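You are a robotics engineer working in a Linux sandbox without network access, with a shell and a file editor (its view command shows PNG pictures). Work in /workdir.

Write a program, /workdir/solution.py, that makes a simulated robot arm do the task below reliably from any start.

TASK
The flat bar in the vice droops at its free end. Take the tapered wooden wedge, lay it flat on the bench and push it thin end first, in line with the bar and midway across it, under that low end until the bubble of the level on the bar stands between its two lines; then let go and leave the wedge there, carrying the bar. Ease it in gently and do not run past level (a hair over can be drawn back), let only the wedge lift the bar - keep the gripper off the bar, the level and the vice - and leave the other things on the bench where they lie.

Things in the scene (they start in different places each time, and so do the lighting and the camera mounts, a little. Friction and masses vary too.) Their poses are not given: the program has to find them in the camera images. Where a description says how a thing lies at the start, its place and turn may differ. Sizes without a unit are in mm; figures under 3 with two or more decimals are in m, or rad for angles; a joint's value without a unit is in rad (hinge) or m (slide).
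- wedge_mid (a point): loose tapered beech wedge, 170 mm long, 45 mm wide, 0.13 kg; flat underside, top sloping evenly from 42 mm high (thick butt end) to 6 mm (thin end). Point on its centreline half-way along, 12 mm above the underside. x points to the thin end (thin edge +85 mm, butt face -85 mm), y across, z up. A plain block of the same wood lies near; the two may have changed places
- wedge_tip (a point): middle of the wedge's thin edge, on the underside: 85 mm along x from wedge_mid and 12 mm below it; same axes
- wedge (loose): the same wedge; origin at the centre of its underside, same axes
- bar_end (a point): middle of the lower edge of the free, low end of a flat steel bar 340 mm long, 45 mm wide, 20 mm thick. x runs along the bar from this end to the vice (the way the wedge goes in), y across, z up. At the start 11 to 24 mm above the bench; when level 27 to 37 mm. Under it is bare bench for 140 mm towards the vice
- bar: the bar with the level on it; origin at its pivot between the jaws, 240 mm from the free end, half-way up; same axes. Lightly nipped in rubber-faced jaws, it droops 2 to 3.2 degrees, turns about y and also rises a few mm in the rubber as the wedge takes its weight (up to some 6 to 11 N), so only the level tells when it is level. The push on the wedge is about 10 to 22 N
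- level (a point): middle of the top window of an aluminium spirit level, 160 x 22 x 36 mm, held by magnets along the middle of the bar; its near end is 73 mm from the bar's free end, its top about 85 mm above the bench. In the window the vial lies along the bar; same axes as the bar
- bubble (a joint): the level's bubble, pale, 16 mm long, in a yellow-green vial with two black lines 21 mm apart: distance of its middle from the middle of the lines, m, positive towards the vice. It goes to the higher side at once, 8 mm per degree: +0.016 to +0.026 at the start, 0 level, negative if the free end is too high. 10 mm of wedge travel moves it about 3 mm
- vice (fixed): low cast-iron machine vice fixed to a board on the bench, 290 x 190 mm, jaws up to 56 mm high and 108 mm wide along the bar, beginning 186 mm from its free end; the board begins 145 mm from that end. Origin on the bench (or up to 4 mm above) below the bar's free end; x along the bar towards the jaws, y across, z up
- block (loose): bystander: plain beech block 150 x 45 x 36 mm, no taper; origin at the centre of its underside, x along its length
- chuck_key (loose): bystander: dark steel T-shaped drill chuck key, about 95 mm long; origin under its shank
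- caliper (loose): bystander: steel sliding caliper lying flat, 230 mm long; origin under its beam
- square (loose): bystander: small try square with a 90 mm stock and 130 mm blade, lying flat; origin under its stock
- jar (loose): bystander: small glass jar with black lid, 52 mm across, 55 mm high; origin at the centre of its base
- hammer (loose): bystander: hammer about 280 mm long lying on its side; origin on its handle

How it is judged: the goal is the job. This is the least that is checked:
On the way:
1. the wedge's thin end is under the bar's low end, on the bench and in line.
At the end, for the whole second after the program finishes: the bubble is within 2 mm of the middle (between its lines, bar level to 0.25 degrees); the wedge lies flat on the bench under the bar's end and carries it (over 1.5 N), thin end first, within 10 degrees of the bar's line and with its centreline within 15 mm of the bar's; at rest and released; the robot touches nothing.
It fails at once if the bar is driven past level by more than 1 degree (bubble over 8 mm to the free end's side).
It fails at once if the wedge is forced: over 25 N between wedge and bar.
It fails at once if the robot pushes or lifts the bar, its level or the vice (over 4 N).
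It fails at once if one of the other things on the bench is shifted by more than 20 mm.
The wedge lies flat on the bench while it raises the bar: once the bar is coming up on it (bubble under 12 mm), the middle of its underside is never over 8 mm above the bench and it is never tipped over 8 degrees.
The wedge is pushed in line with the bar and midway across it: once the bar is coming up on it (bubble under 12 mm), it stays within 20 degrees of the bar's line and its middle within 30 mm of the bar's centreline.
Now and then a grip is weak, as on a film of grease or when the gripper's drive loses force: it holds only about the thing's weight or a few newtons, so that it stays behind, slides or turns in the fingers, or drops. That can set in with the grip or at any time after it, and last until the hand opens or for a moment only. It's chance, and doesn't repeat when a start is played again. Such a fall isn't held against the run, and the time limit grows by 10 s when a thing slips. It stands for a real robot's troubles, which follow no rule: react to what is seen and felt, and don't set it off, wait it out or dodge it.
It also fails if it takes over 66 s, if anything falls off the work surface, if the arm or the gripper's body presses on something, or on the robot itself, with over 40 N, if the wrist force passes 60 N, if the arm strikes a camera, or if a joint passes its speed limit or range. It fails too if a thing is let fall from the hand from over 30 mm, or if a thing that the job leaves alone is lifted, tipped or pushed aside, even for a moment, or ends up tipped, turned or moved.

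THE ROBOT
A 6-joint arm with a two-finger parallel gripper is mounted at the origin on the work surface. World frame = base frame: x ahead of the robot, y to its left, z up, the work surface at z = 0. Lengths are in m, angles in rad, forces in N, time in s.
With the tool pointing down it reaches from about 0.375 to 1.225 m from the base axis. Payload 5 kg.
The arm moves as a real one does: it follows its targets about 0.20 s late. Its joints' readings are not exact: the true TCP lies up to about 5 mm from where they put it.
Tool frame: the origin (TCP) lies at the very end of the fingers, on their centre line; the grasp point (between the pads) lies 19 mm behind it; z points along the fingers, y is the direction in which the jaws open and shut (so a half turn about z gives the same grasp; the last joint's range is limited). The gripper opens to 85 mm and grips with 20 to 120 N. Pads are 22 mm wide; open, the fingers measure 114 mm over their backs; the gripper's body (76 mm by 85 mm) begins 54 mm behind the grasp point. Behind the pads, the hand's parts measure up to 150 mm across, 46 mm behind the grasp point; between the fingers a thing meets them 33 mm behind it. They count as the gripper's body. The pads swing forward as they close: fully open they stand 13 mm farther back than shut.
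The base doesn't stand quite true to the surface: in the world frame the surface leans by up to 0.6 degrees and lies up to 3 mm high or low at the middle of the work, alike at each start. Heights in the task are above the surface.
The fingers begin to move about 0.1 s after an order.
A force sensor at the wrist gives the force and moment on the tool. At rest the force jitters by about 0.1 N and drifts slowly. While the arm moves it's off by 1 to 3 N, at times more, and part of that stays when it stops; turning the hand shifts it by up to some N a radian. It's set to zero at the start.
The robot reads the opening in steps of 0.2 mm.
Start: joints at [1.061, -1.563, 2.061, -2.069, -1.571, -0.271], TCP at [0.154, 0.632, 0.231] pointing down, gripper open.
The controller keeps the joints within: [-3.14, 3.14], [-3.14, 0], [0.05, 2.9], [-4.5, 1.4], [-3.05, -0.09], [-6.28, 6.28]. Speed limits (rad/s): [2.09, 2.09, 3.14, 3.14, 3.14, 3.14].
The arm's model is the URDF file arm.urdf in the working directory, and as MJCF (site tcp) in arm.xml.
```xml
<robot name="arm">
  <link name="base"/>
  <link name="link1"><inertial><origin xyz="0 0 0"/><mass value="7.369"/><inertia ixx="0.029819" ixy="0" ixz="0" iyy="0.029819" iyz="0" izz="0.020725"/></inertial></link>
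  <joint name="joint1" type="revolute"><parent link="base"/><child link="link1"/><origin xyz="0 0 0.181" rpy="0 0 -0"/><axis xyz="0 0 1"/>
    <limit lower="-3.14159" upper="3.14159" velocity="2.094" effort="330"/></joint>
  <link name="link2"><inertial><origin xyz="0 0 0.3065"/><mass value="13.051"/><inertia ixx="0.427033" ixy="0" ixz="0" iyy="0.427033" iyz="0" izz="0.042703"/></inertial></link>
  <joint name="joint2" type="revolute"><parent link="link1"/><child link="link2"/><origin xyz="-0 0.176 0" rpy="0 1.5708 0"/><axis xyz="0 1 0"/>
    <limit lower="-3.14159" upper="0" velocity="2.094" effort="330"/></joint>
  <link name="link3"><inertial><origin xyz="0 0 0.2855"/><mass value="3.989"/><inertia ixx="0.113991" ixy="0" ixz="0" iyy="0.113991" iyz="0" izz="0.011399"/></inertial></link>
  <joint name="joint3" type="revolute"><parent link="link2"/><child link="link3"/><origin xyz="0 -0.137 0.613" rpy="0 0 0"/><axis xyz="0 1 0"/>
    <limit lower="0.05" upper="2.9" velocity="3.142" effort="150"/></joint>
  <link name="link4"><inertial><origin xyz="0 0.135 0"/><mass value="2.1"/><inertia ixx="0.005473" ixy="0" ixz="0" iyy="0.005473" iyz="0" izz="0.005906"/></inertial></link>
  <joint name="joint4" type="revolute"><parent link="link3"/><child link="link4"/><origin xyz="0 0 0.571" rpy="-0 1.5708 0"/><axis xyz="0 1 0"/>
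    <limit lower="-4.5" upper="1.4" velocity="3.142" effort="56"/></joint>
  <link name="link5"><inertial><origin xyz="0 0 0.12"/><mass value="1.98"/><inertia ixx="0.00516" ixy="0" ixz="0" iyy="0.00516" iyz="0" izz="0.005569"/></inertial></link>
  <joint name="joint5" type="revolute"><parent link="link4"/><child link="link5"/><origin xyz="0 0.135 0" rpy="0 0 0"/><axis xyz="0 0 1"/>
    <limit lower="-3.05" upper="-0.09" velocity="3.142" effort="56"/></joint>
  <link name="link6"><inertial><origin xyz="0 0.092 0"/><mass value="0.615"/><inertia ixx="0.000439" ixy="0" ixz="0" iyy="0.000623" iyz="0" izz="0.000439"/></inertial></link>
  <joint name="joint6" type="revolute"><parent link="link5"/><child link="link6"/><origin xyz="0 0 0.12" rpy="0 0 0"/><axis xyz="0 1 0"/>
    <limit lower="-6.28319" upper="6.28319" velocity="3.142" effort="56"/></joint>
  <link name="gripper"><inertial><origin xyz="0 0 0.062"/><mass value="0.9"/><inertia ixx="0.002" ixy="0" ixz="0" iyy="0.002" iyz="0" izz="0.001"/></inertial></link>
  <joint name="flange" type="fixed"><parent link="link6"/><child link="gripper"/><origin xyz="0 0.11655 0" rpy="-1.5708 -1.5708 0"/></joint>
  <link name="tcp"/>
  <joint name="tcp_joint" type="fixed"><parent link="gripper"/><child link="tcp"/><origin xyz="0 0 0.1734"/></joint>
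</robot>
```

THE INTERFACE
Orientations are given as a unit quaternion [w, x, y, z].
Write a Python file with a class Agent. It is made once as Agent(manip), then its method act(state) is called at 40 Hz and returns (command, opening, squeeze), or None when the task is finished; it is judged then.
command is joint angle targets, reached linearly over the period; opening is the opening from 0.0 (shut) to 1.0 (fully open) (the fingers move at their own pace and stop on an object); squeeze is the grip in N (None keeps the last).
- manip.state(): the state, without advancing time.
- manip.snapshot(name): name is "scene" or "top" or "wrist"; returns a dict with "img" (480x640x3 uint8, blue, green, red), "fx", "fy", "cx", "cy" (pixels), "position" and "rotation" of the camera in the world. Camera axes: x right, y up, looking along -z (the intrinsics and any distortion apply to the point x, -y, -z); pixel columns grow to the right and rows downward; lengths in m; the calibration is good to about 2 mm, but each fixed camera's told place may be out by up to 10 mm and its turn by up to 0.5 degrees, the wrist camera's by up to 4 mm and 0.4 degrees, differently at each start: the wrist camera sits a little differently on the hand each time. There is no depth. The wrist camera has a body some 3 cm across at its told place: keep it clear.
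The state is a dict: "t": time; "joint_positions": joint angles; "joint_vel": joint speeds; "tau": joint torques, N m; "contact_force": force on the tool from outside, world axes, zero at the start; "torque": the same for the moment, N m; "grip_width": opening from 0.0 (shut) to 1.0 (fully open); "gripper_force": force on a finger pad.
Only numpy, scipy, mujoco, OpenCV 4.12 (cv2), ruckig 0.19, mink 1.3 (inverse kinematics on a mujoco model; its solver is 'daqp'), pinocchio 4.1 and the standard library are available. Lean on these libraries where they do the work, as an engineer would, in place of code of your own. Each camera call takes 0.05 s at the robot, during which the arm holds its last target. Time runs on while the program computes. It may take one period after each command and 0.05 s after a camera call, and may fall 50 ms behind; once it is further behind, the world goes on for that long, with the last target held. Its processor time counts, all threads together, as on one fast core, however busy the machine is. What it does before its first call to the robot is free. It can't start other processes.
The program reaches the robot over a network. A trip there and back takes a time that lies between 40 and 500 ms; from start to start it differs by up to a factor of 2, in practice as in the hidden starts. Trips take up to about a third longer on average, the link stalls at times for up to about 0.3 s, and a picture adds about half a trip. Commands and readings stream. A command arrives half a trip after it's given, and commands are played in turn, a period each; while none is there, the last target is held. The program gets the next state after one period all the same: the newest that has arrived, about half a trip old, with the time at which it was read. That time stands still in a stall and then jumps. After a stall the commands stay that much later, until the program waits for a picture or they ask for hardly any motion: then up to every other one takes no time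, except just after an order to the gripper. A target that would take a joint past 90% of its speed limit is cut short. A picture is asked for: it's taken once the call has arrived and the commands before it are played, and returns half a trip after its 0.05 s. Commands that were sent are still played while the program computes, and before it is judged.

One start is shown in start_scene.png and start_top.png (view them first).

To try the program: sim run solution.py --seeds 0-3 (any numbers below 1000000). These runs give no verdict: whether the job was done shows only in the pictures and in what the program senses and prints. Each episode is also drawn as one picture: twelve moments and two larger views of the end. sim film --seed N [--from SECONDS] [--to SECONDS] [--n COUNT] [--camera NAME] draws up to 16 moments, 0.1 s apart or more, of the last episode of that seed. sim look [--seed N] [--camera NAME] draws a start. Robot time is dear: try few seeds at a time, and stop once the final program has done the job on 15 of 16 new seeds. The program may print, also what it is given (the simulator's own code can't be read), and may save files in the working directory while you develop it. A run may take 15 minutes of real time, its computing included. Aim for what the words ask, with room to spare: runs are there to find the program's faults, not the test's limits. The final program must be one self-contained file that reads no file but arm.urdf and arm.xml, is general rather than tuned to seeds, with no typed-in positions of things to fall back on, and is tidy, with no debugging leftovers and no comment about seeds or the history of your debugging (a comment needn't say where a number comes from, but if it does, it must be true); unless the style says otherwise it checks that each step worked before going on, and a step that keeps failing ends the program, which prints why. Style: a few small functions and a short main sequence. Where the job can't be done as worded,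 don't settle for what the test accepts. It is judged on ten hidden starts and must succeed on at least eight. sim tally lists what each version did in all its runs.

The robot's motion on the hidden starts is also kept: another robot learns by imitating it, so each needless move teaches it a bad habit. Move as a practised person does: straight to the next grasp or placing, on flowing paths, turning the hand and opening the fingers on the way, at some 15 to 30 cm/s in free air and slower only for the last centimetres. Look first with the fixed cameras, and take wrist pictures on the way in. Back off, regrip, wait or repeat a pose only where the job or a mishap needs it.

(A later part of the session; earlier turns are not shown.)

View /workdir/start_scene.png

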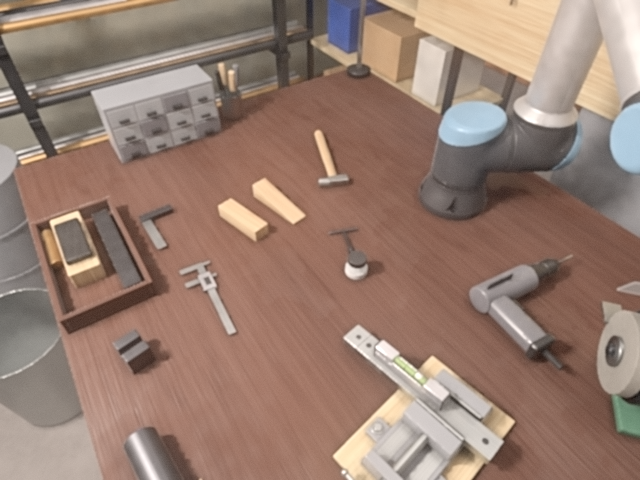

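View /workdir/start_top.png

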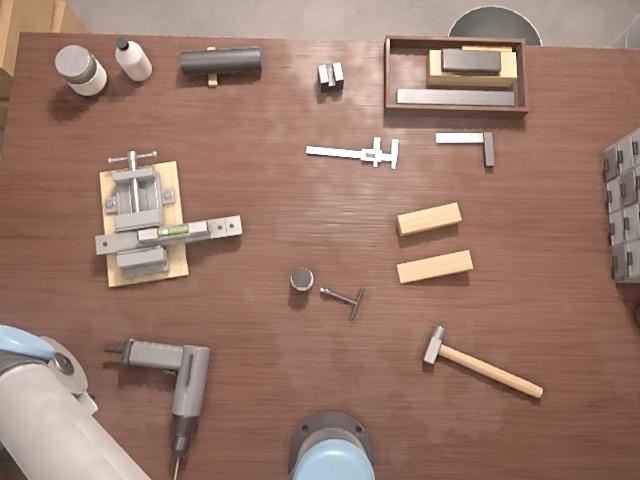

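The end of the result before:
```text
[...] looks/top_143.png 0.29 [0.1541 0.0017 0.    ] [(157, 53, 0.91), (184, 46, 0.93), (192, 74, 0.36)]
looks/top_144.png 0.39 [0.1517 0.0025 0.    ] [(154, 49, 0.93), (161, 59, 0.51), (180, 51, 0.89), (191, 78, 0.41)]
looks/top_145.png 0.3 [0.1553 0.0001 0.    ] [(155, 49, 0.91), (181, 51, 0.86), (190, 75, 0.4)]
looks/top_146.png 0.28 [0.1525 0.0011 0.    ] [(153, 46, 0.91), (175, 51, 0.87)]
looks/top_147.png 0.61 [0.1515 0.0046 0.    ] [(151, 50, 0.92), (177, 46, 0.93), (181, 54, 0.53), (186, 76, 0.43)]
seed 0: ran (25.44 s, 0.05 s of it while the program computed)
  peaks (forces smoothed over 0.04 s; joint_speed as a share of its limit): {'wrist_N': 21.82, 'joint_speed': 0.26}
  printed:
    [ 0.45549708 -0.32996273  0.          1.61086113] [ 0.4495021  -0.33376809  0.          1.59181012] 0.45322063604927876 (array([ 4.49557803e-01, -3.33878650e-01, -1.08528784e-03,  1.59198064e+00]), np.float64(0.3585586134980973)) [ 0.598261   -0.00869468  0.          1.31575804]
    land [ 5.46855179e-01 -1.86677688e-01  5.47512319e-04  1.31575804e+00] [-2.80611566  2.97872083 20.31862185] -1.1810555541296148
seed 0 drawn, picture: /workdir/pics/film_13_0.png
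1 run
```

View /workdir/pics/film_13_0.png

```bash
cd /workdir; cat > v.py <<'E'
import pickle,glob,sys,numpy as np,cv2
f=sys.argv[1] if len(sys.argv)>1 else sorted(glob.glob('data/ex_*'))[-1]
log,pics=pickle.load(open(f,'rb'))[:2]
ims=[]
for n,tag,p,st,h in pics:
    if n=='wrist' or tag=='rel':
        im=p['img'].copy();cv2.putText(im,tag,(5,20),0,.7,(255,255,255),2);ims.append(im)
while len(ims)%3: ims.append(ims[0]*0)
cv2.imwrite('pics/w.png',np.vstack([np.hstack(ims[i:i+3]) for i in range(0,len(ims),3)]))
np.set_printoptions(precision=2,suppress=True,linewidth=200)
import mujoco
m=mujoco.MjModel.from_xml_path('arm.xml');d=mujoco.MjData(m)
def fk(q): d.qpos[:]=q;mujoco.mj_kinematics(m,d);return d.site_xpos[0].copy()
for i,(st,h,q,tag) in enumerate(log):
    if i%(2 if tag in('land','close') else 6)==0: print('%.2f'%st['t'],tag,h[:3]*1e3,(fk(st['joint_positions'])-fk(q))*1e3,st['contact_force'],st['torque'],'%.1f %.0f'%(st['grip_width']*85,st['gripper_force']))
print([(n,round(st['t'],2)) for n,t,p,st,h in pics])
E
python v.py
```

View /workdir/pics/w.png

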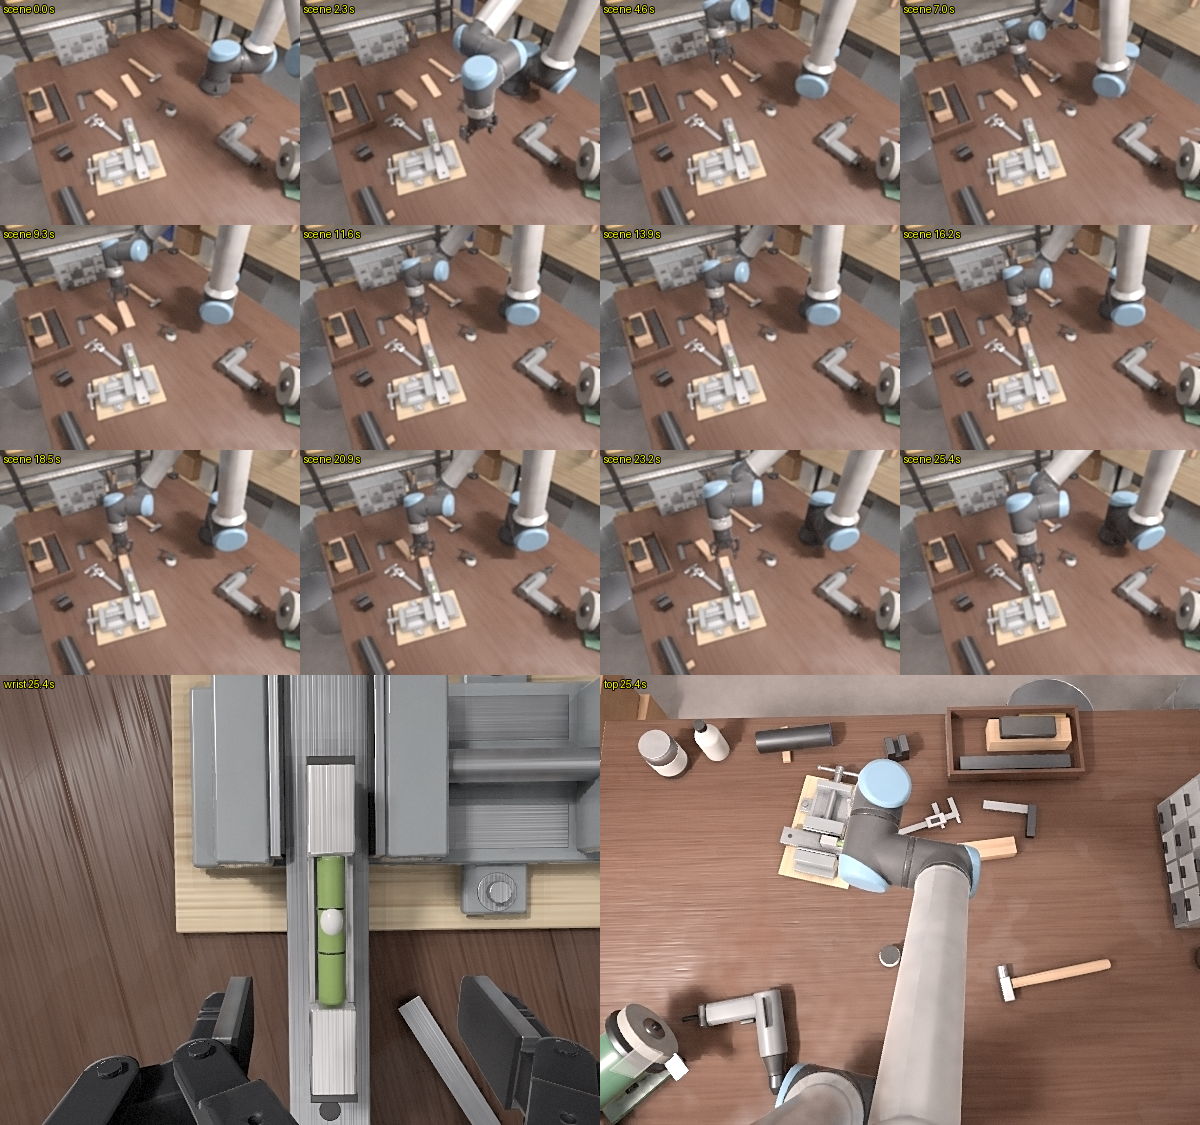

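```text
0.00 go [ 453.89 -289.99  120.  ] [-0.01  0.    0.  ] [0. 0. 0.] [-0. -0.  0.] 85.0 0
0.42 go [ 453.89 -289.99  120.  ] [-4.68  1.64  0.43] [-0.25 -0.02 -0.02] [0.01 0.01 0.  ] 85.0 0
0.57 go [ 453.89 -289.99  120.  ] [-24.47   9.05   2.24] [-0.76  0.23 -0.5 ] [ 0.04  0.09 -0.  ] 85.0 0
0.72 go [ 453.89 -289.99  120.  ] [-52.04  21.75   4.85] [-1.62  0.41 -0.09] [0.08 0.15 0.  ] 85.0 0
0.87 go [ 453.89 -289.99  120.  ] [-69.87  34.38   6.7 ] [-1.32  0.21 -0.51] [ 0.08  0.11 -0.  ] 85.0 0
1.02 go [ 453.89 -289.99  120.  ] [-74.04  43.32   7.34] [ 0.14  0.51 -0.23] [ 0.06  0.   -0.  ] 85.0 0
1.17 go [ 453.89 -289.99  120.  ] [-72.61  50.28   7.55] [ 0.08  0.44 -0.6 ] [ 0.06 -0.05  0.  ] 85.0 0
1.32 go [ 453.89 -289.99  120.  ] [-68.52  55.82   7.53] [-0.96  0.4  -0.64] [ 0.05 -0.09  0.  ] 85.0 0
1.47 go [ 453.89 -289.99  120.  ] [-63.52  60.61   7.47] [ 0.01  0.38 -0.21] [ 0.05 -0.11 -0.01] 85.0 0
1.62 go [ 453.89 -289.99  120.  ] [-58.1   64.85   7.39] [-0.26  0.72  0.41] [ 0.03 -0.14 -0.01] 85.0 0
1.77 go [ 453.89 -289.99  120.  ] [-52.39  68.59   7.31] [-0.21  1.26 -0.65] [ 0.01 -0.17  0.  ] 85.0 0
1.92 go [ 453.89 -289.99  120.  ] [-46.45  71.82   7.23] [0.71 0.23 0.31] [ 0.01 -0.2  -0.01] 85.0 0
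2.07 go [ 453.89 -289.99  120.  ] [-40.34  74.54   7.15] [ 0.16 -0.27 -0.45] [-0.03 -0.19 -0.  ] 85.0 0
2.22 go [ 453.89 -289.99  120.  ] [-34.1   76.75   7.07] [-0.88 -0.32  0.14] [-0.05 -0.22 -0.  ] 85.0 0
2.37 go [ 453.89 -289.99  120.  ] [-27.76  78.43   6.99] [-0.61  0.39 -0.43] [-0.08 -0.24 -0.  ] 85.0 0
2.52 go [ 453.89 -289.99  120.  ] [-21.39  79.6    6.9 ] [-0.47  0.02 -0.17] [-0.1  -0.25 -0.  ] 85.0 0
2.67 go [ 453.89 -289.99  120.  ] [-15.    80.25   6.82] [-0.06  0.36 -0.18] [-0.14 -0.27 -0.  ] 85.0 0
2.82 go [ 453.89 -289.99  120.  ] [-8.66 80.39  6.74] [0.28 0.39 0.01] [-0.18 -0.26 -0.01] 85.0 0
2.97 go [ 453.89 -289.99  120.  ] [-2.39 80.04  6.66] [0.23 0.61 0.67] [-0.2  -0.27 -0.02] 85.0 0
3.12 go [ 453.89 -289.99  120.  ] [ 3.76 79.19  6.57] [ 0.38  0.13 -0.3 ] [-0.25 -0.27 -0.01] 85.0 0
3.27 go [ 453.89 -289.99  120.  ] [ 9.76 77.89  6.49] [0.26 0.11 0.69] [-0.29 -0.26 -0.  ] 85.0 0
3.42 go [ 453.89 -289.99  120.  ] [15.56 76.14  6.41] [-0.73 -0.1   0.48] [-0.33 -0.25 -0.01] 85.0 0
3.57 go [ 453.89 -289.99  120.  ] [21.15 73.96  6.32] [-0.05 -0.84  0.13] [-0.37 -0.22 -0.  ] 85.0 0
3.72 go [ 453.89 -289.99  120.  ] [26.49 71.38  6.24] [-0.41 -0.1  -0.06] [-0.41 -0.21 -0.01] 85.0 0
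3.87 go [ 453.89 -289.99  120.  ] [31.55 68.43  6.15] [ 0.36  0.25 -0.22] [-0.44 -0.18 -0.01] 85.0 0
4.02 go [ 453.89 -289.99  120.  ] [36.03 64.7   6.03] [-0.58  0.88  0.53] [-0.47 -0.14 -0.01] 85.0 0
4.17 go [ 453.89 -289.99  120.  ] [35.   53.91  5.22] [-0.49 -1.16  0.09] [-0.53 -0.08 -0.  ] 85.0 0
4.32 go [ 453.89 -289.99  120.  ] [24.69 34.14  3.41] [-0.7  -0.37  0.2 ] [-0.61 -0.    0.02] 85.0 0
4.47 go [ 453.89 -289.99  120.  ] [10.88 14.14  1.44] [-1.02 -0.25 -0.3 ] [-0.65  0.05  0.03] 85.0 0
4.75 down [ 453.89 -290.03  119.9 ] [0.86 1.1  0.2 ] [-0.51 -0.36  0.51] [-0.57  0.01 -0.  ] 85.0 0
4.90 down [ 453.67 -292.26  113.8 ] [0.41 2.48 6.2 ] [-0.26  0.23 -0.02] [-0.55  0.01  0.  ] 82.6 0
5.05 down [ 452.99 -299.04   95.19] [ 0.9   8.2  22.69] [-0.51  0.22  0.96] [-0.49 -0.   -0.01] 68.1 0
5.20 down [ 452.21 -306.75   74.08] [ 1.33 11.85 33.12] [-0.46 -0.19  0.29] [-0.49  0.    0.01] 67.9 0
5.35 down [ 451.44 -314.45   52.96] [ 1.45 12.96 36.21] [-0.2   0.37  1.23] [-0.54  0.01 -0.  ] 67.9 0
5.50 down [ 450.67 -322.15   31.85] [ 1.47 13.23 36.93] [-0.95 -0.24  0.18] [-0.54  0.01  0.  ] 67.9 0
5.65 down [ 449.92 -329.59   11.46] [ 1.45 13.02 36.36] [-0.87  0.15  0.79] [-0.54  0.01  0.01] 67.9 0
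5.80 down [ 449.53 -333.48    0.78] [ 1.08  9.32 26.17] [-0.18 -0.09 -0.01] [-0.58  0.01  0.01] 67.9 0
5.95 down [ 449.5  -333.77    0.  ] [ 0.38  3.75 10.33] [ 0.21 -0.21 -0.13] [-0.61  0.01  0.01] 67.9 0
6.10 down [ 449.5  -333.77    0.  ] [0.04 1.06 2.67] [-0.3   0.51  0.03] [-0.57  0.02 -0.02] 67.9 0
6.28 close [ 449.5  -333.77    0.  ] [-0.01  0.19  0.43] [-0.69  0.1  -0.05] [-0.55  0.01 -0.  ] 67.9 0
6.33 close [ 449.5  -333.77    0.  ] [-0.    0.12  0.26] [-0.2   0.02  0.13] [-0.55  0.01 -0.01] 67.9 0
6.38 close [ 449.5  -333.77    0.  ] [-0.    0.08  0.15] [-0.28  0.19  0.12] [-0.55  0.01 -0.  ] 67.9 0
6.43 close [ 449.5  -333.77    0.  ] [0.   0.04 0.1 ] [-0.33  0.1   0.19] [-0.55  0.01 -0.  ] 65.6 0
6.48 close [ 449.5  -333.77    0.  ] [0.   0.02 0.06] [-0.33  0.22  0.19] [-0.55  0.01  0.  ] 58.6 0
6.53 close [ 449.5  -333.77    0.  ] [-0.    0.02  0.03] [-0.26  0.07  0.43] [-0.54  0.01 -0.  ] 51.3 0
6.58 close [ 449.5  -333.77    0.  ] [ 0.02 -0.01  0.04] [-6.33  0.54 48.9 ] [2.91 1.86 0.5 ] 44.0 37
6.63 close [ 449.5  -333.77    0.  ] [ 0.32 -0.43  0.44] [-1.26  0.33 10.89] [0.24 0.33 0.07] 43.2 81
6.68 close [ 449.5  -333.77    0.  ] [ 0.32 -0.44  0.44] [-0.81  0.68 11.28] [0.51 0.28 0.05] 43.2 81
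6.73 close [ 449.5  -333.77    0.  ] [ 0.32 -0.44  0.44] [-0.85  0.71 11.57] [0.5  0.28 0.05] 43.2 81
6.78 close [ 449.5  -333.77    0.  ] [ 0.32 -0.44  0.44] [-1.14  0.99 11.51] [0.5  0.28 0.05] 43.2 81
6.83 close [ 449.5  -333.77    0.  ] [ 0.32 -0.44  0.44] [-1.38  0.99 11.53] [0.52 0.29 0.05] 43.2 81
6.88 close [ 449.5  -333.77    0.  ] [ 0.32 -0.44  0.44] [-1.19  0.83 11.36] [0.51 0.29 0.06] 43.2 81
6.93 close [ 449.5  -333.77    0.  ] [ 0.32 -0.44  0.44] [-0.98  0.84 11.52] [0.5  0.29 0.06] 43.2 81
6.98 close [ 449.5  -333.77    0.  ] [ 0.32 -0.44  0.44] [-1.12  0.88 11.52] [0.51 0.3  0.05] 43.2 81
7.03 close [ 449.5  -333.77    0.  ] [ 0.32 -0.44  0.44] [-0.94  0.56 11.42] [0.52 0.29 0.06] 43.2 81
7.26 lift [ 449.5  -333.77    0.8 ] [ 0.32 -0.44 -0.36] [-1.24  0.72 11.49] [0.51 0.3  0.06] 43.2 81
7.41 lift [ 449.5  -333.77   11.8 ] [  0.27  -0.39 -11.27] [-0.08 -0.66  1.35] [-0.61 -0.08 -0.05] 43.0 81
7.56 lift [ 449.5  -333.77   33.15] [ -0.15   0.19 -29.03] [-0.11  0.31 -2.23] [-0.77 -0.    0.  ] 43.0 81
7.71 lift [ 449.5  -333.77   54.99] [ -0.1    0.11 -37.12] [-0.59  0.52 -1.97] [-0.77  0.01  0.  ] 43.0 81
7.86 lift [ 449.5  -333.77   68.44] [  0.04  -0.1  -30.71] [ 0.04  0.06 -0.82] [-0.76 -0.   -0.  ] 43.0 81
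8.01 lift [ 449.5  -333.77   70.  ] [  0.15  -0.24 -13.46] [-0.6  -0.14 -0.65] [-0.72  0.01 -0.  ] 43.0 81
8.16 lift [ 449.5  -333.77   70.  ] [ 0.12 -0.18 -3.66] [-0.52 -0.03 -0.85] [-0.73  0.    0.  ] 43.0 81
8.44 carry [ 449.56 -333.68   70.  ] [-0.07 -0.07 -0.28] [-0.76  0.09 -1.18] [-0.75  0.01  0.01] 43.0 81
8.59 carry [ 453.03 -328.44   70.  ] [-3.66 -5.23 -0.13] [-0.47 -0.01 -1.25] [-0.77  0.02  0.01] 43.0 81
8.74 carry [ 465.51 -309.58   70.  ] [-15.27 -22.27  -0.07] [-0.63 -0.68 -1.19] [-0.85  0.07  0.02] 43.0 81
8.89 carry [ 484.78 -280.47   70.  ] [-28.15 -41.32  -0.06] [-1.28 -1.35 -1.29] [-0.89  0.11  0.03] 43.0 81
9.04 carry [ 504.88 -250.1    70.  ] [-34.06 -50.32  -0.1 ] [-0.95 -0.66 -0.72] [-0.83  0.1   0.01] 43.0 81
9.19 carry [ 524.81 -219.99   70.  ] [-35.43 -52.56  -0.13] [-0.21 -1.1  -1.38] [-0.77  0.1   0.  ] 43.0 81
9.34 carry [ 540.23 -196.69   70.  ] [-30.99 -46.18  -0.15] [ 0.43  0.32 -1.49] [-0.73  0.09 -0.01] 43.0 81
9.45 carry [ 546.41 -187.35   70.  ] [-23.4  -34.99  -0.15] [ 0.38  0.57 -0.82] [-0.66  0.09 -0.01] 43.0 81
9.64 carry [ 546.86 -186.68   69.9 ] [ -7.3  -10.77  -0.04] [ 1.08 -0.1  -1.04] [-0.64  0.12 -0.01] 43.0 81
9.79 carry [ 546.86 -186.68   63.73] [-2.2  -3.07  6.15] [-0.1   0.61 -1.31] [-0.68  0.15 -0.02] 43.0 81
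9.94 carry [ 546.86 -186.68   44.52] [-0.52 -0.73 24.25] [ 0.01  0.27 -0.8 ] [-0.69  0.17 -0.  ] 43.0 81
10.09 carry [ 546.86 -186.68   22.82] [ 0.02 -0.28 37.28] [ 0.14  0.21 -0.24] [-0.69  0.19 -0.  ] 43.0 81
10.24 carry [ 546.86 -186.68    9.54] [ 0.14 -0.19 33.05] [-0.64  0.66 -0.61] [-0.7   0.19 -0.01] 43.0 81
10.39 carry [ 546.86 -186.68    8.  ] [-0.   -0.05 15.54] [-0.    0.39 -2.49] [-0.75  0.2  -0.01] 43.0 81
10.54 carry [ 546.86 -186.68    8.  ] [-0.18  0.1   4.37] [ 0.24 -0.07 -1.66] [-0.76  0.2  -0.01] 43.0 81
10.69 carry [ 546.86 -186.68    8.  ] [-0.15  0.09  0.93] [ 0.14  0.07 -1.03] [-0.73  0.18 -0.01] 43.0 81
10.79 land [ 546.86 -186.68    7.99] [-0.11  0.07  0.3 ] [-0.27 -0.09 -1.18] [-0.72  0.21 -0.  ] 43.0 81
10.84 land [ 546.86 -186.68    7.81] [-0.1   0.06  0.33] [ 0.04  0.09 -1.14] [-0.72  0.19 -0.01] 43.0 81
10.89 land [ 546.86 -186.68    7.62] [-0.1   0.06  0.44] [-0.09 -0.01 -0.74] [-0.72  0.19  0.01] 43.0 81
10.94 land [ 546.86 -186.68    7.42] [-0.09  0.05  0.58] [ 0.03 -0.02 -1.02] [-0.71  0.19 -0.01] 43.0 81
10.99 land [ 546.86 -186.68    7.22] [-0.09  0.05  0.72] [-0.21  0.33 -1.22] [-0.72  0.19 -0.01] 43.0 81
11.04 land [ 546.86 -186.68    7.02] [-0.08  0.05  0.82] [-0.13  0.13 -1.08] [-0.72  0.2  -0.01] 43.0 81
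11.09 land [ 546.86 -186.68    6.82] [-0.08  0.05  0.89] [-0.05  0.23 -1.05] [-0.72  0.19 -0.  ] 43.0 81
11.14 land [ 546.86 -186.68    6.62] [-0.08  0.05  0.94] [-0.46 -0.14 -1.02] [-0.73  0.19  0.01] 43.0 81
11.19 land [ 546.86 -186.68    6.42] [-0.08  0.05  0.96] [-0.25  0.17 -1.17] [-0.73  0.19  0.  ] 43.0 81
11.24 land [ 546.86 -186.68    6.22] [-0.08  0.05  0.98] [-0.07  0.09 -1.52] [-0.73  0.19 -0.01] 43.0 81
11.29 land [ 546.86 -186.68    6.02] [-0.08  0.05  0.99] [-0.36 -0.05 -1.44] [-0.72  0.2   0.  ] 43.0 81
11.34 land [ 546.86 -186.68    5.82] [-0.08  0.05  0.99] [-0.22  0.24 -1.5 ] [-0.73  0.2  -0.01] 43.0 81
11.39 land [ 546.86 -186.68    5.62] [-0.08  0.05  1.  ] [-0.25 -0.04 -1.13] [-0.72  0.19 -0.  ] 43.0 81
11.44 land [ 546.86 -186.68    5.43] [-0.09  0.05  1.  ] [-0.21 -0.09 -1.5 ] [-0.73  0.19  0.  ] 43.0 81
11.49 land [ 546.86 -186.68    5.23] [-0.08  0.05  1.  ] [-0.34  0.1  -1.31] [-0.74  0.19 -0.01] 43.0 81
11.54 land [ 546.86 -186.68    5.03] [-0.08  0.05  1.  ] [-0.15  0.03 -1.48] [-0.72  0.2  -0.  ] 43.0 81
11.59 land [ 546.86 -186.68    4.83] [-0.08  0.05  1.  ] [-0.17  0.24 -0.98] [-0.72  0.19 -0.  ] 43.0 81
11.64 land [ 546.86 -186.68    4.63] [-0.09  0.05  1.  ] [-0.41 -0.08 -0.98] [-0.71  0.2  -0.  ] 43.0 81
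11.69 land [ 546.86 -186.68    4.43] [-0.08  0.05  1.01] [-0.36  0.06 -1.03] [-0.72  0.18  0.01] 43.0 81
11.74 land [ 546.86 -186.68    4.23] [-0.08  0.05  1.  ] [-0.04 -0.05 -1.3 ] [-0.73  0.19  0.  ] 43.0 81
11.79 land [ 546.86 -186.68    4.03] [-0.08  0.05  1.  ] [ 0.19  0.09 -1.7 ] [-0.72  0.19  0.  ] 43.0 81
11.84 land [ 546.86 -186.68    3.83] [-0.09  0.05  1.  ] [-0.14 -0.15 -1.29] [-0.72  0.19 -0.01] 43.0 81
11.89 land [ 546.86 -186.68    3.63] [-0.08  0.05  1.  ] [ 0.48 -0.2  -1.46] [-0.73  0.18 -0.01] 43.0 81
11.94 land [ 546.86 -186.68    3.43] [-0.08  0.05  1.01] [ 0.18  0.36 -1.31] [-0.73  0.18 -0.  ] 43.0 81
11.99 land [ 546.86 -186.68    3.24] [-0.08  0.05  1.01] [ 0.21  0.2  -1.21] [-0.73  0.18 -0.02] 43.0 81
12.04 land [ 546.86 -186.68    3.04] [-0.08  0.05  1.01] [ 0.02 -0.   -1.24] [-0.72  0.18 -0.01] 43.0 81
12.09 land [ 546.86 -186.68    2.84] [-0.08  0.05  1.01] [ 0.38  0.14 -1.15] [-0.72  0.19 -0.01] 43.0 81
12.14 land [ 546.86 -186.68    2.64] [-0.08  0.05  1.01] [ 0.1   0.07 -1.45] [-0.72  0.18 -0.01] 43.0 81
12.19 land [ 546.86 -186.68    2.44] [-0.08  0.05  1.01] [ 0.13  0.03 -1.46] [-0.73  0.19 -0.  ] 43.0 81
12.24 land [ 546.86 -186.68    2.24] [-0.08  0.05  1.01] [ 0.07  0.16 -1.49] [-0.73  0.2   0.  ] 43.0 81
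12.29 land [ 546.86 -186.68    2.04] [-0.08  0.05  1.01] [-0.21  0.15 -1.27] [-0.73  0.2  -0.  ] 43.0 81
12.34 land [ 546.86 -186.68    1.84] [-0.08  0.05  1.01] [ 0.04  0.12 -1.3 ] [-0.71  0.18  0.  ] 43.0 81
12.39 land [ 546.86 -186.68    1.64] [-0.08  0.05  1.01] [ 0.01  0.22 -1.19] [-0.72  0.19 -0.01] 43.0 81
12.44 land [ 546.86 -186.68    1.44] [-0.08  0.05  1.01] [-0.29  0.49 -1.07] [-0.7   0.19 -0.01] 43.0 81
12.49 land [ 546.86 -186.68    1.24] [-0.08  0.05  1.01] [-0.02  0.29 -0.66] [-0.67  0.17  0.  ] 43.0 81
12.54 land [ 546.86 -186.68    1.05] [-0.07  0.04  1.02] [-0.06  0.01 -0.74] [-0.63  0.17  0.01] 43.0 81
12.59 land [ 546.86 -186.68    0.85] [-0.06  0.03  1.03] [-0.3   0.22 -0.56] [-0.59  0.17  0.01] 43.0 81
12.64 land [ 546.86 -186.68    0.65] [-0.05  0.03  1.04] [-0.1   0.   -0.02] [-0.56  0.16  0.01] 43.0 81
12.69 land [ 546.86 -186.68    0.55] [-0.03  0.02  0.96] [-1.67  0.16  4.09] [-0.16  0.37  0.13] 43.0 82
12.74 land [ 546.86 -186.68    0.55] [ 0.11 -0.05  0.89] [-1.62  1.07  8.3 ] [0.36 0.31 0.2 ] 43.0 82
12.79 land [ 546.86 -186.68    0.55] [ 0.26 -0.13  0.84] [-2.13  2.02 12.13] [0.81 0.36 0.26] 43.0 83
12.84 land [ 546.86 -186.68    0.55] [ 0.41 -0.21  0.81] [-2.61  2.27 15.71] [1.2  0.43 0.3 ] 43.0 83
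12.89 land [ 546.86 -186.68    0.55] [ 0.52 -0.27  0.79] [-3.    2.5  17.76] [1.46 0.51 0.33] 43.0 83
12.94 land [ 546.86 -186.68    0.55] [ 0.59 -0.31  0.78] [-3.03  2.7  18.97] [1.61 0.55 0.35] 43.0 83
12.99 land [ 546.86 -186.68    0.55] [ 0.64 -0.34  0.78] [-2.9   2.66 19.93] [1.67 0.56 0.35] 43.0 83
13.04 land [ 546.86 -186.68    0.55] [ 0.67 -0.36  0.77] [-3.05  2.92 20.27] [1.73 0.59 0.35] 43.0 84
13.09 land [ 546.86 -186.68    0.55] [ 0.69 -0.37  0.77] [-3.22  3.04 20.37] [1.77 0.62 0.37] 43.0 84
13.14 land [ 546.86 -186.68    0.55] [ 0.7  -0.38  0.77] [-2.77  2.85 20.42] [1.76 0.57 0.36] 43.0 84
13.38 push [ 546.94 -186.34    0.55] [ 0.64 -0.72  0.77] [-2.75  2.84 20.47] [1.79 0.57 0.35] 43.0 84
13.53 push [ 547.96 -182.43    0.55] [-0.37 -4.6   0.77] [-4.25  0.43 20.8 ] [1.18 0.93 0.43] 43.0 84
13.68 push [ 549.09 -178.09    0.55] [-0.92 -7.51  0.8 ] [-1.12 -3.76 14.06] [-0.44  0.17  0.02] 43.0 83
13.82 push [ 550.22 -173.76    0.55] [-1.07 -8.26  0.81] [-1.38 -3.82 14.32] [-0.4   0.15  0.01] 43.0 83
13.97 push [ 551.35 -169.42    0.55] [-1.1  -8.44  0.82] [-1.89 -3.78 15.28] [-0.4   0.18  0.01] 43.0 83
14.12 push [ 552.48 -165.09    0.55] [-1.12 -8.61  0.84] [-1.3  -3.73 14.76] [-0.39  0.17  0.01] 43.0 83
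14.28 push [ 553.61 -160.76    0.55] [-1.13 -8.71  0.85] [-1.23 -4.13 15.03] [-0.4   0.17  0.01] 43.0 83
14.43 push [ 554.74 -156.42    0.55] [-1.12 -8.75  0.86] [-1.45 -4.34 15.05] [-0.45  0.2   0.01] 43.0 83
14.57 push [ 555.87 -152.09    0.55] [-1.1  -8.76  0.87] [-1.42 -4.42 15.71] [-0.44  0.21  0.02] 43.0 83
14.72 push [ 557.   -147.75    0.55] [-1.08 -8.77  0.89] [-1.58 -4.54 15.79] [-0.43  0.21  0.01] 43.0 83
14.88 push [ 558.13 -143.42    0.55] [-1.06 -8.77  0.9 ] [-1.36 -4.65 15.87] [-0.43  0.21  0.  ] 43.0 83
15.03 push [ 559.26 -139.09    0.55] [-1.04 -8.78  0.91] [-1.66 -4.59 16.27] [-0.42  0.21  0.02] 43.0 83
15.18 push [ 560.39 -134.75    0.55] [-1.02 -8.78  0.93] [-1.58 -4.4  16.85] [-0.42  0.23  0.02] 43.0 83
15.32 push [ 561.52 -130.42    0.55] [-1.   -8.78  0.94] [-1.72 -4.44 16.71] [-0.39  0.24  0.02] 43.0 84
15.47 push [ 562.65 -126.08    0.55] [-0.98 -8.79  0.96] [-1.65 -4.7  17.01] [-0.4   0.25  0.03] 43.0 84
15.62 push [ 563.78 -121.75    0.55] [-0.96 -8.87  0.98] [-1.22 -5.73 17.  ] [-0.78  0.33  0.02] 43.0 84
15.78 push [ 564.51 -118.95    0.55] [-0.54 -7.36  0.99] [-1.81 -6.03 16.74] [-0.84  0.32  0.03] 43.0 84
15.93 push [ 564.51 -118.94    0.55] [ 0.5  -3.43  1.  ] [-1.77 -6.08 16.79] [-0.88  0.33  0.01] 43.0 84
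16.07 push [ 564.51 -118.94    0.55] [ 0.97 -1.65  1.01] [-2.04 -6.56 17.52] [-0.94  0.36  0.02] 43.0 84
16.23 push [ 564.52 -118.93    0.55] [ 1.09 -1.21  1.01] [-1.95 -6.65 17.24] [-0.96  0.37  0.03] 43.0 84
16.78 push [ 565.25 -116.13    0.55] [ 0.4  -3.89  1.01] [-2.53 -7.19 17.58] [-1.06  0.46  0.07] 43.0 84
16.93 push [ 566.38 -111.79    0.55] [-0.45 -7.21  1.01] [-1.78 -7.31 17.39] [-1.02  0.38  0.04] 43.0 84
17.08 push [ 567.51 -107.46    0.55] [-0.72 -8.37  1.03] [-1.96 -7.32 18.1 ] [-1.06  0.39  0.03] 43.0 84
17.23 push [ 568.64 -103.12    0.55] [-0.78 -8.66  1.04] [-2.21 -8.04 17.92] [-1.16  0.42  0.03] 43.0 84
17.38 push [569.53 -99.69   0.55] [-0.54 -7.85  1.06] [-2.07 -8.38 17.83] [-1.26  0.44  0.03] 43.0 84
17.53 push [569.56 -99.59   0.55] [ 0.51 -3.89  1.07] [-2.27 -8.22 17.29] [-1.32  0.46  0.02] 43.0 84
17.68 push [569.56 -99.59   0.55] [ 1.04 -1.87  1.08] [-2.94 -8.3  17.98] [-1.34  0.48  0.04] 43.0 84
17.83 push [569.56 -99.59   0.55] [ 1.19 -1.34  1.08] [-2.92 -8.29 18.02] [-1.36  0.52  0.04] 43.0 84
18.36 push [570.08 -97.61   0.55] [ 0.71 -3.17  1.08] [-2.97 -8.65 18.35] [-1.45  0.57  0.07] 43.0 84
18.51 push [571.18 -93.39   0.55] [-0.21 -6.76  1.09] [-2.81 -8.64 18.38] [-1.41  0.52  0.04] 43.0 84
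18.66 push [572.28 -89.16   0.55] [-0.59 -8.3   1.09] [-2.45 -8.88 17.91] [-1.45  0.52  0.03] 43.0 84
18.81 push [573.26 -85.38   0.55] [-0.57 -8.31  1.1 ] [-2.37 -8.93 18.87] [-1.54  0.55  0.03] 43.0 84
18.96 push [573.34 -85.07   0.55] [ 0.42 -4.6   1.12] [-2.53 -9.68 18.99] [-1.6   0.55  0.03] 43.0 84
19.11 push [573.34 -85.07   0.55] [ 1.06 -2.16  1.13] [-2.63 -9.99 19.2 ] [-1.62  0.57  0.03] 43.0 84
19.26 push [573.34 -85.07   0.55] [ 1.25 -1.47  1.13] [-2.94 -9.72 19.02] [-1.66  0.6   0.04] 43.0 84
19.77 rel [573.34 -85.07   0.55] [ 1.3  -1.28  1.13] [ -3.36 -10.28  19.13] [-1.76  0.68  0.08] 43.0 84
19.93 rel [573.34 -85.07   0.55] [ 0.14 -0.17  0.17] [-0.1   0.08  0.33] [-0.51  0.17  0.  ] 56.3 0
20.07 rel [573.34 -85.07   0.55] [ 0.   -0.01  0.01] [-0.01  0.16  0.45] [-0.51  0.14 -0.  ] 67.9 0
20.23 rel [573.34 -85.07   0.55] [ 0. -0.  0.] [-0.08  0.22  0.35] [-0.52  0.14  0.01] 67.9 0
20.51 rel [573.34 -85.07   0.65] [ 0.  -0.  -0.1] [0.1  0.24 0.34] [-0.52  0.14 -0.01] 67.9 0
20.66 rel [573.34 -85.07   6.91] [ 0.   -0.   -6.33] [-0.06  0.17  0.15] [-0.53  0.13  0.01] 67.9 0
20.81 rel [573.34 -85.07  28.84] [ -0.11   0.05 -26.11] [-0.56 -0.03 -0.4 ] [-0.55  0.15 -0.  ] 67.9 0
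20.96 rel [573.34 -85.07  58.21] [ -0.14   0.06 -43.68] [ 0.26 -0.17 -0.38] [-0.55  0.14  0.  ] 67.9 0
21.11 rel [573.34 -85.07  87.81] [  0.16  -0.12 -50.15] [0.73 0.09 0.45] [-0.54  0.14 -0.01] 67.9 0
21.26 rel [573.34 -85.07 116.82] [  0.4   -0.25 -51.16] [ 0.76 -0.08  0.2 ] [-0.53  0.14 -0.02] 67.9 0
21.41 rel [573.34 -85.07 136.26] [  0.5   -0.31 -41.51] [-0.2   1.19  0.69] [-0.52  0.13 -0.  ] 67.9 0
21.56 rel [573.34 -85.07 140.54] [  0.54  -0.32 -20.19] [-0.38  0.26  0.62] [-0.5   0.13 -0.01] 67.9 0
21.71 rel [573.34 -85.07 140.55] [ 0.37 -0.21 -5.94] [-0.24  0.03  0.63] [-0.5   0.14  0.01] 67.9 0
21.86 rel [573.34 -85.07 140.55] [ 0.14 -0.08 -1.37] [ 0.09 -0.2   0.57] [-0.52  0.15  0.  ] 67.9 0
22.26 rel [574.04 -82.42 140.27] [-0.69 -2.66  0.25] [0.02 0.15 0.15] [-0.53  0.14 -0.01] 67.9 0
22.41 rel [578.31 -66.04 138.58] [ -4.72 -18.21   1.89] [ 0.   -0.25  0.23] [-0.59  0.16 -0.  ] 67.9 0
22.56 rel [585.49 -38.48 135.72] [ -9.78 -38.05   3.96] [-0.27 -1.22  0.43] [-0.65  0.17 -0.01] 67.9 0
22.71 rel [592.97  -9.8  132.75] [-12.03 -47.32   4.91] [ 0.35 -0.29  0.55] [-0.58  0.15  0.  ] 67.9 0
22.86 rel [600.45  18.89 129.78] [-12.59 -49.88   5.16] [ 0.71  0.42 -0.09] [-0.53  0.14 -0.  ] 67.9 0
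23.01 rel [607.93  47.58 126.81] [-12.7  -50.5    5.22] [-0.97  0.67  0.25] [-0.53  0.14  0.  ] 67.9 0
23.16 rel [615.41  76.27 123.84] [-12.73 -50.65   5.24] [-0.8   0.52  0.44] [-0.52  0.14 -0.  ] 67.9 0
23.31 rel [622.   101.56 121.22] [-11.86 -47.31   4.86] [-0.53  0.3   0.22] [-0.52  0.14 -0.  ] 67.9 0
23.46 rel [624.86 112.51 120.08] [ -7.57 -30.67   3.2 ] [0.09 0.36 0.65] [-0.44  0.12 -0.  ] 67.9 0
23.61 rel [625.06 113.29 120.  ] [ -2.78 -11.37   1.18] [ 0.25  0.86 -0.16] [-0.42  0.11 -0.  ] 67.9 0
23.76 rel [625.06 113.29 120.  ] [-0.75 -2.91  0.28] [0.14 0.55 0.26] [-0.47  0.12  0.01] 67.9 0
23.91 rel [625.06 113.29 120.  ] [-0.18 -0.66  0.06] [ 0.22 -0.06  0.21] [-0.51  0.13 -0.  ] 67.9 0
[('top', 0.1), ('scene', 0.22), ('wrist', 4.72), ('wrist', 6.26), ('wrist', 7.18), ('wrist', 8.42), ('top', 13.32), ('top', 16.35), ('scene', 16.51), ('wrist', 16.63), ('top', 17.99), ('scene', 18.11), ('wrist', 18.23), ('top', 19.43), ('scene', 19.56), ('wrist', 19.68), ('top', 20.48), ('wrist', 22.01), ('top', 22.13), ('wrist', 24.12)]
```

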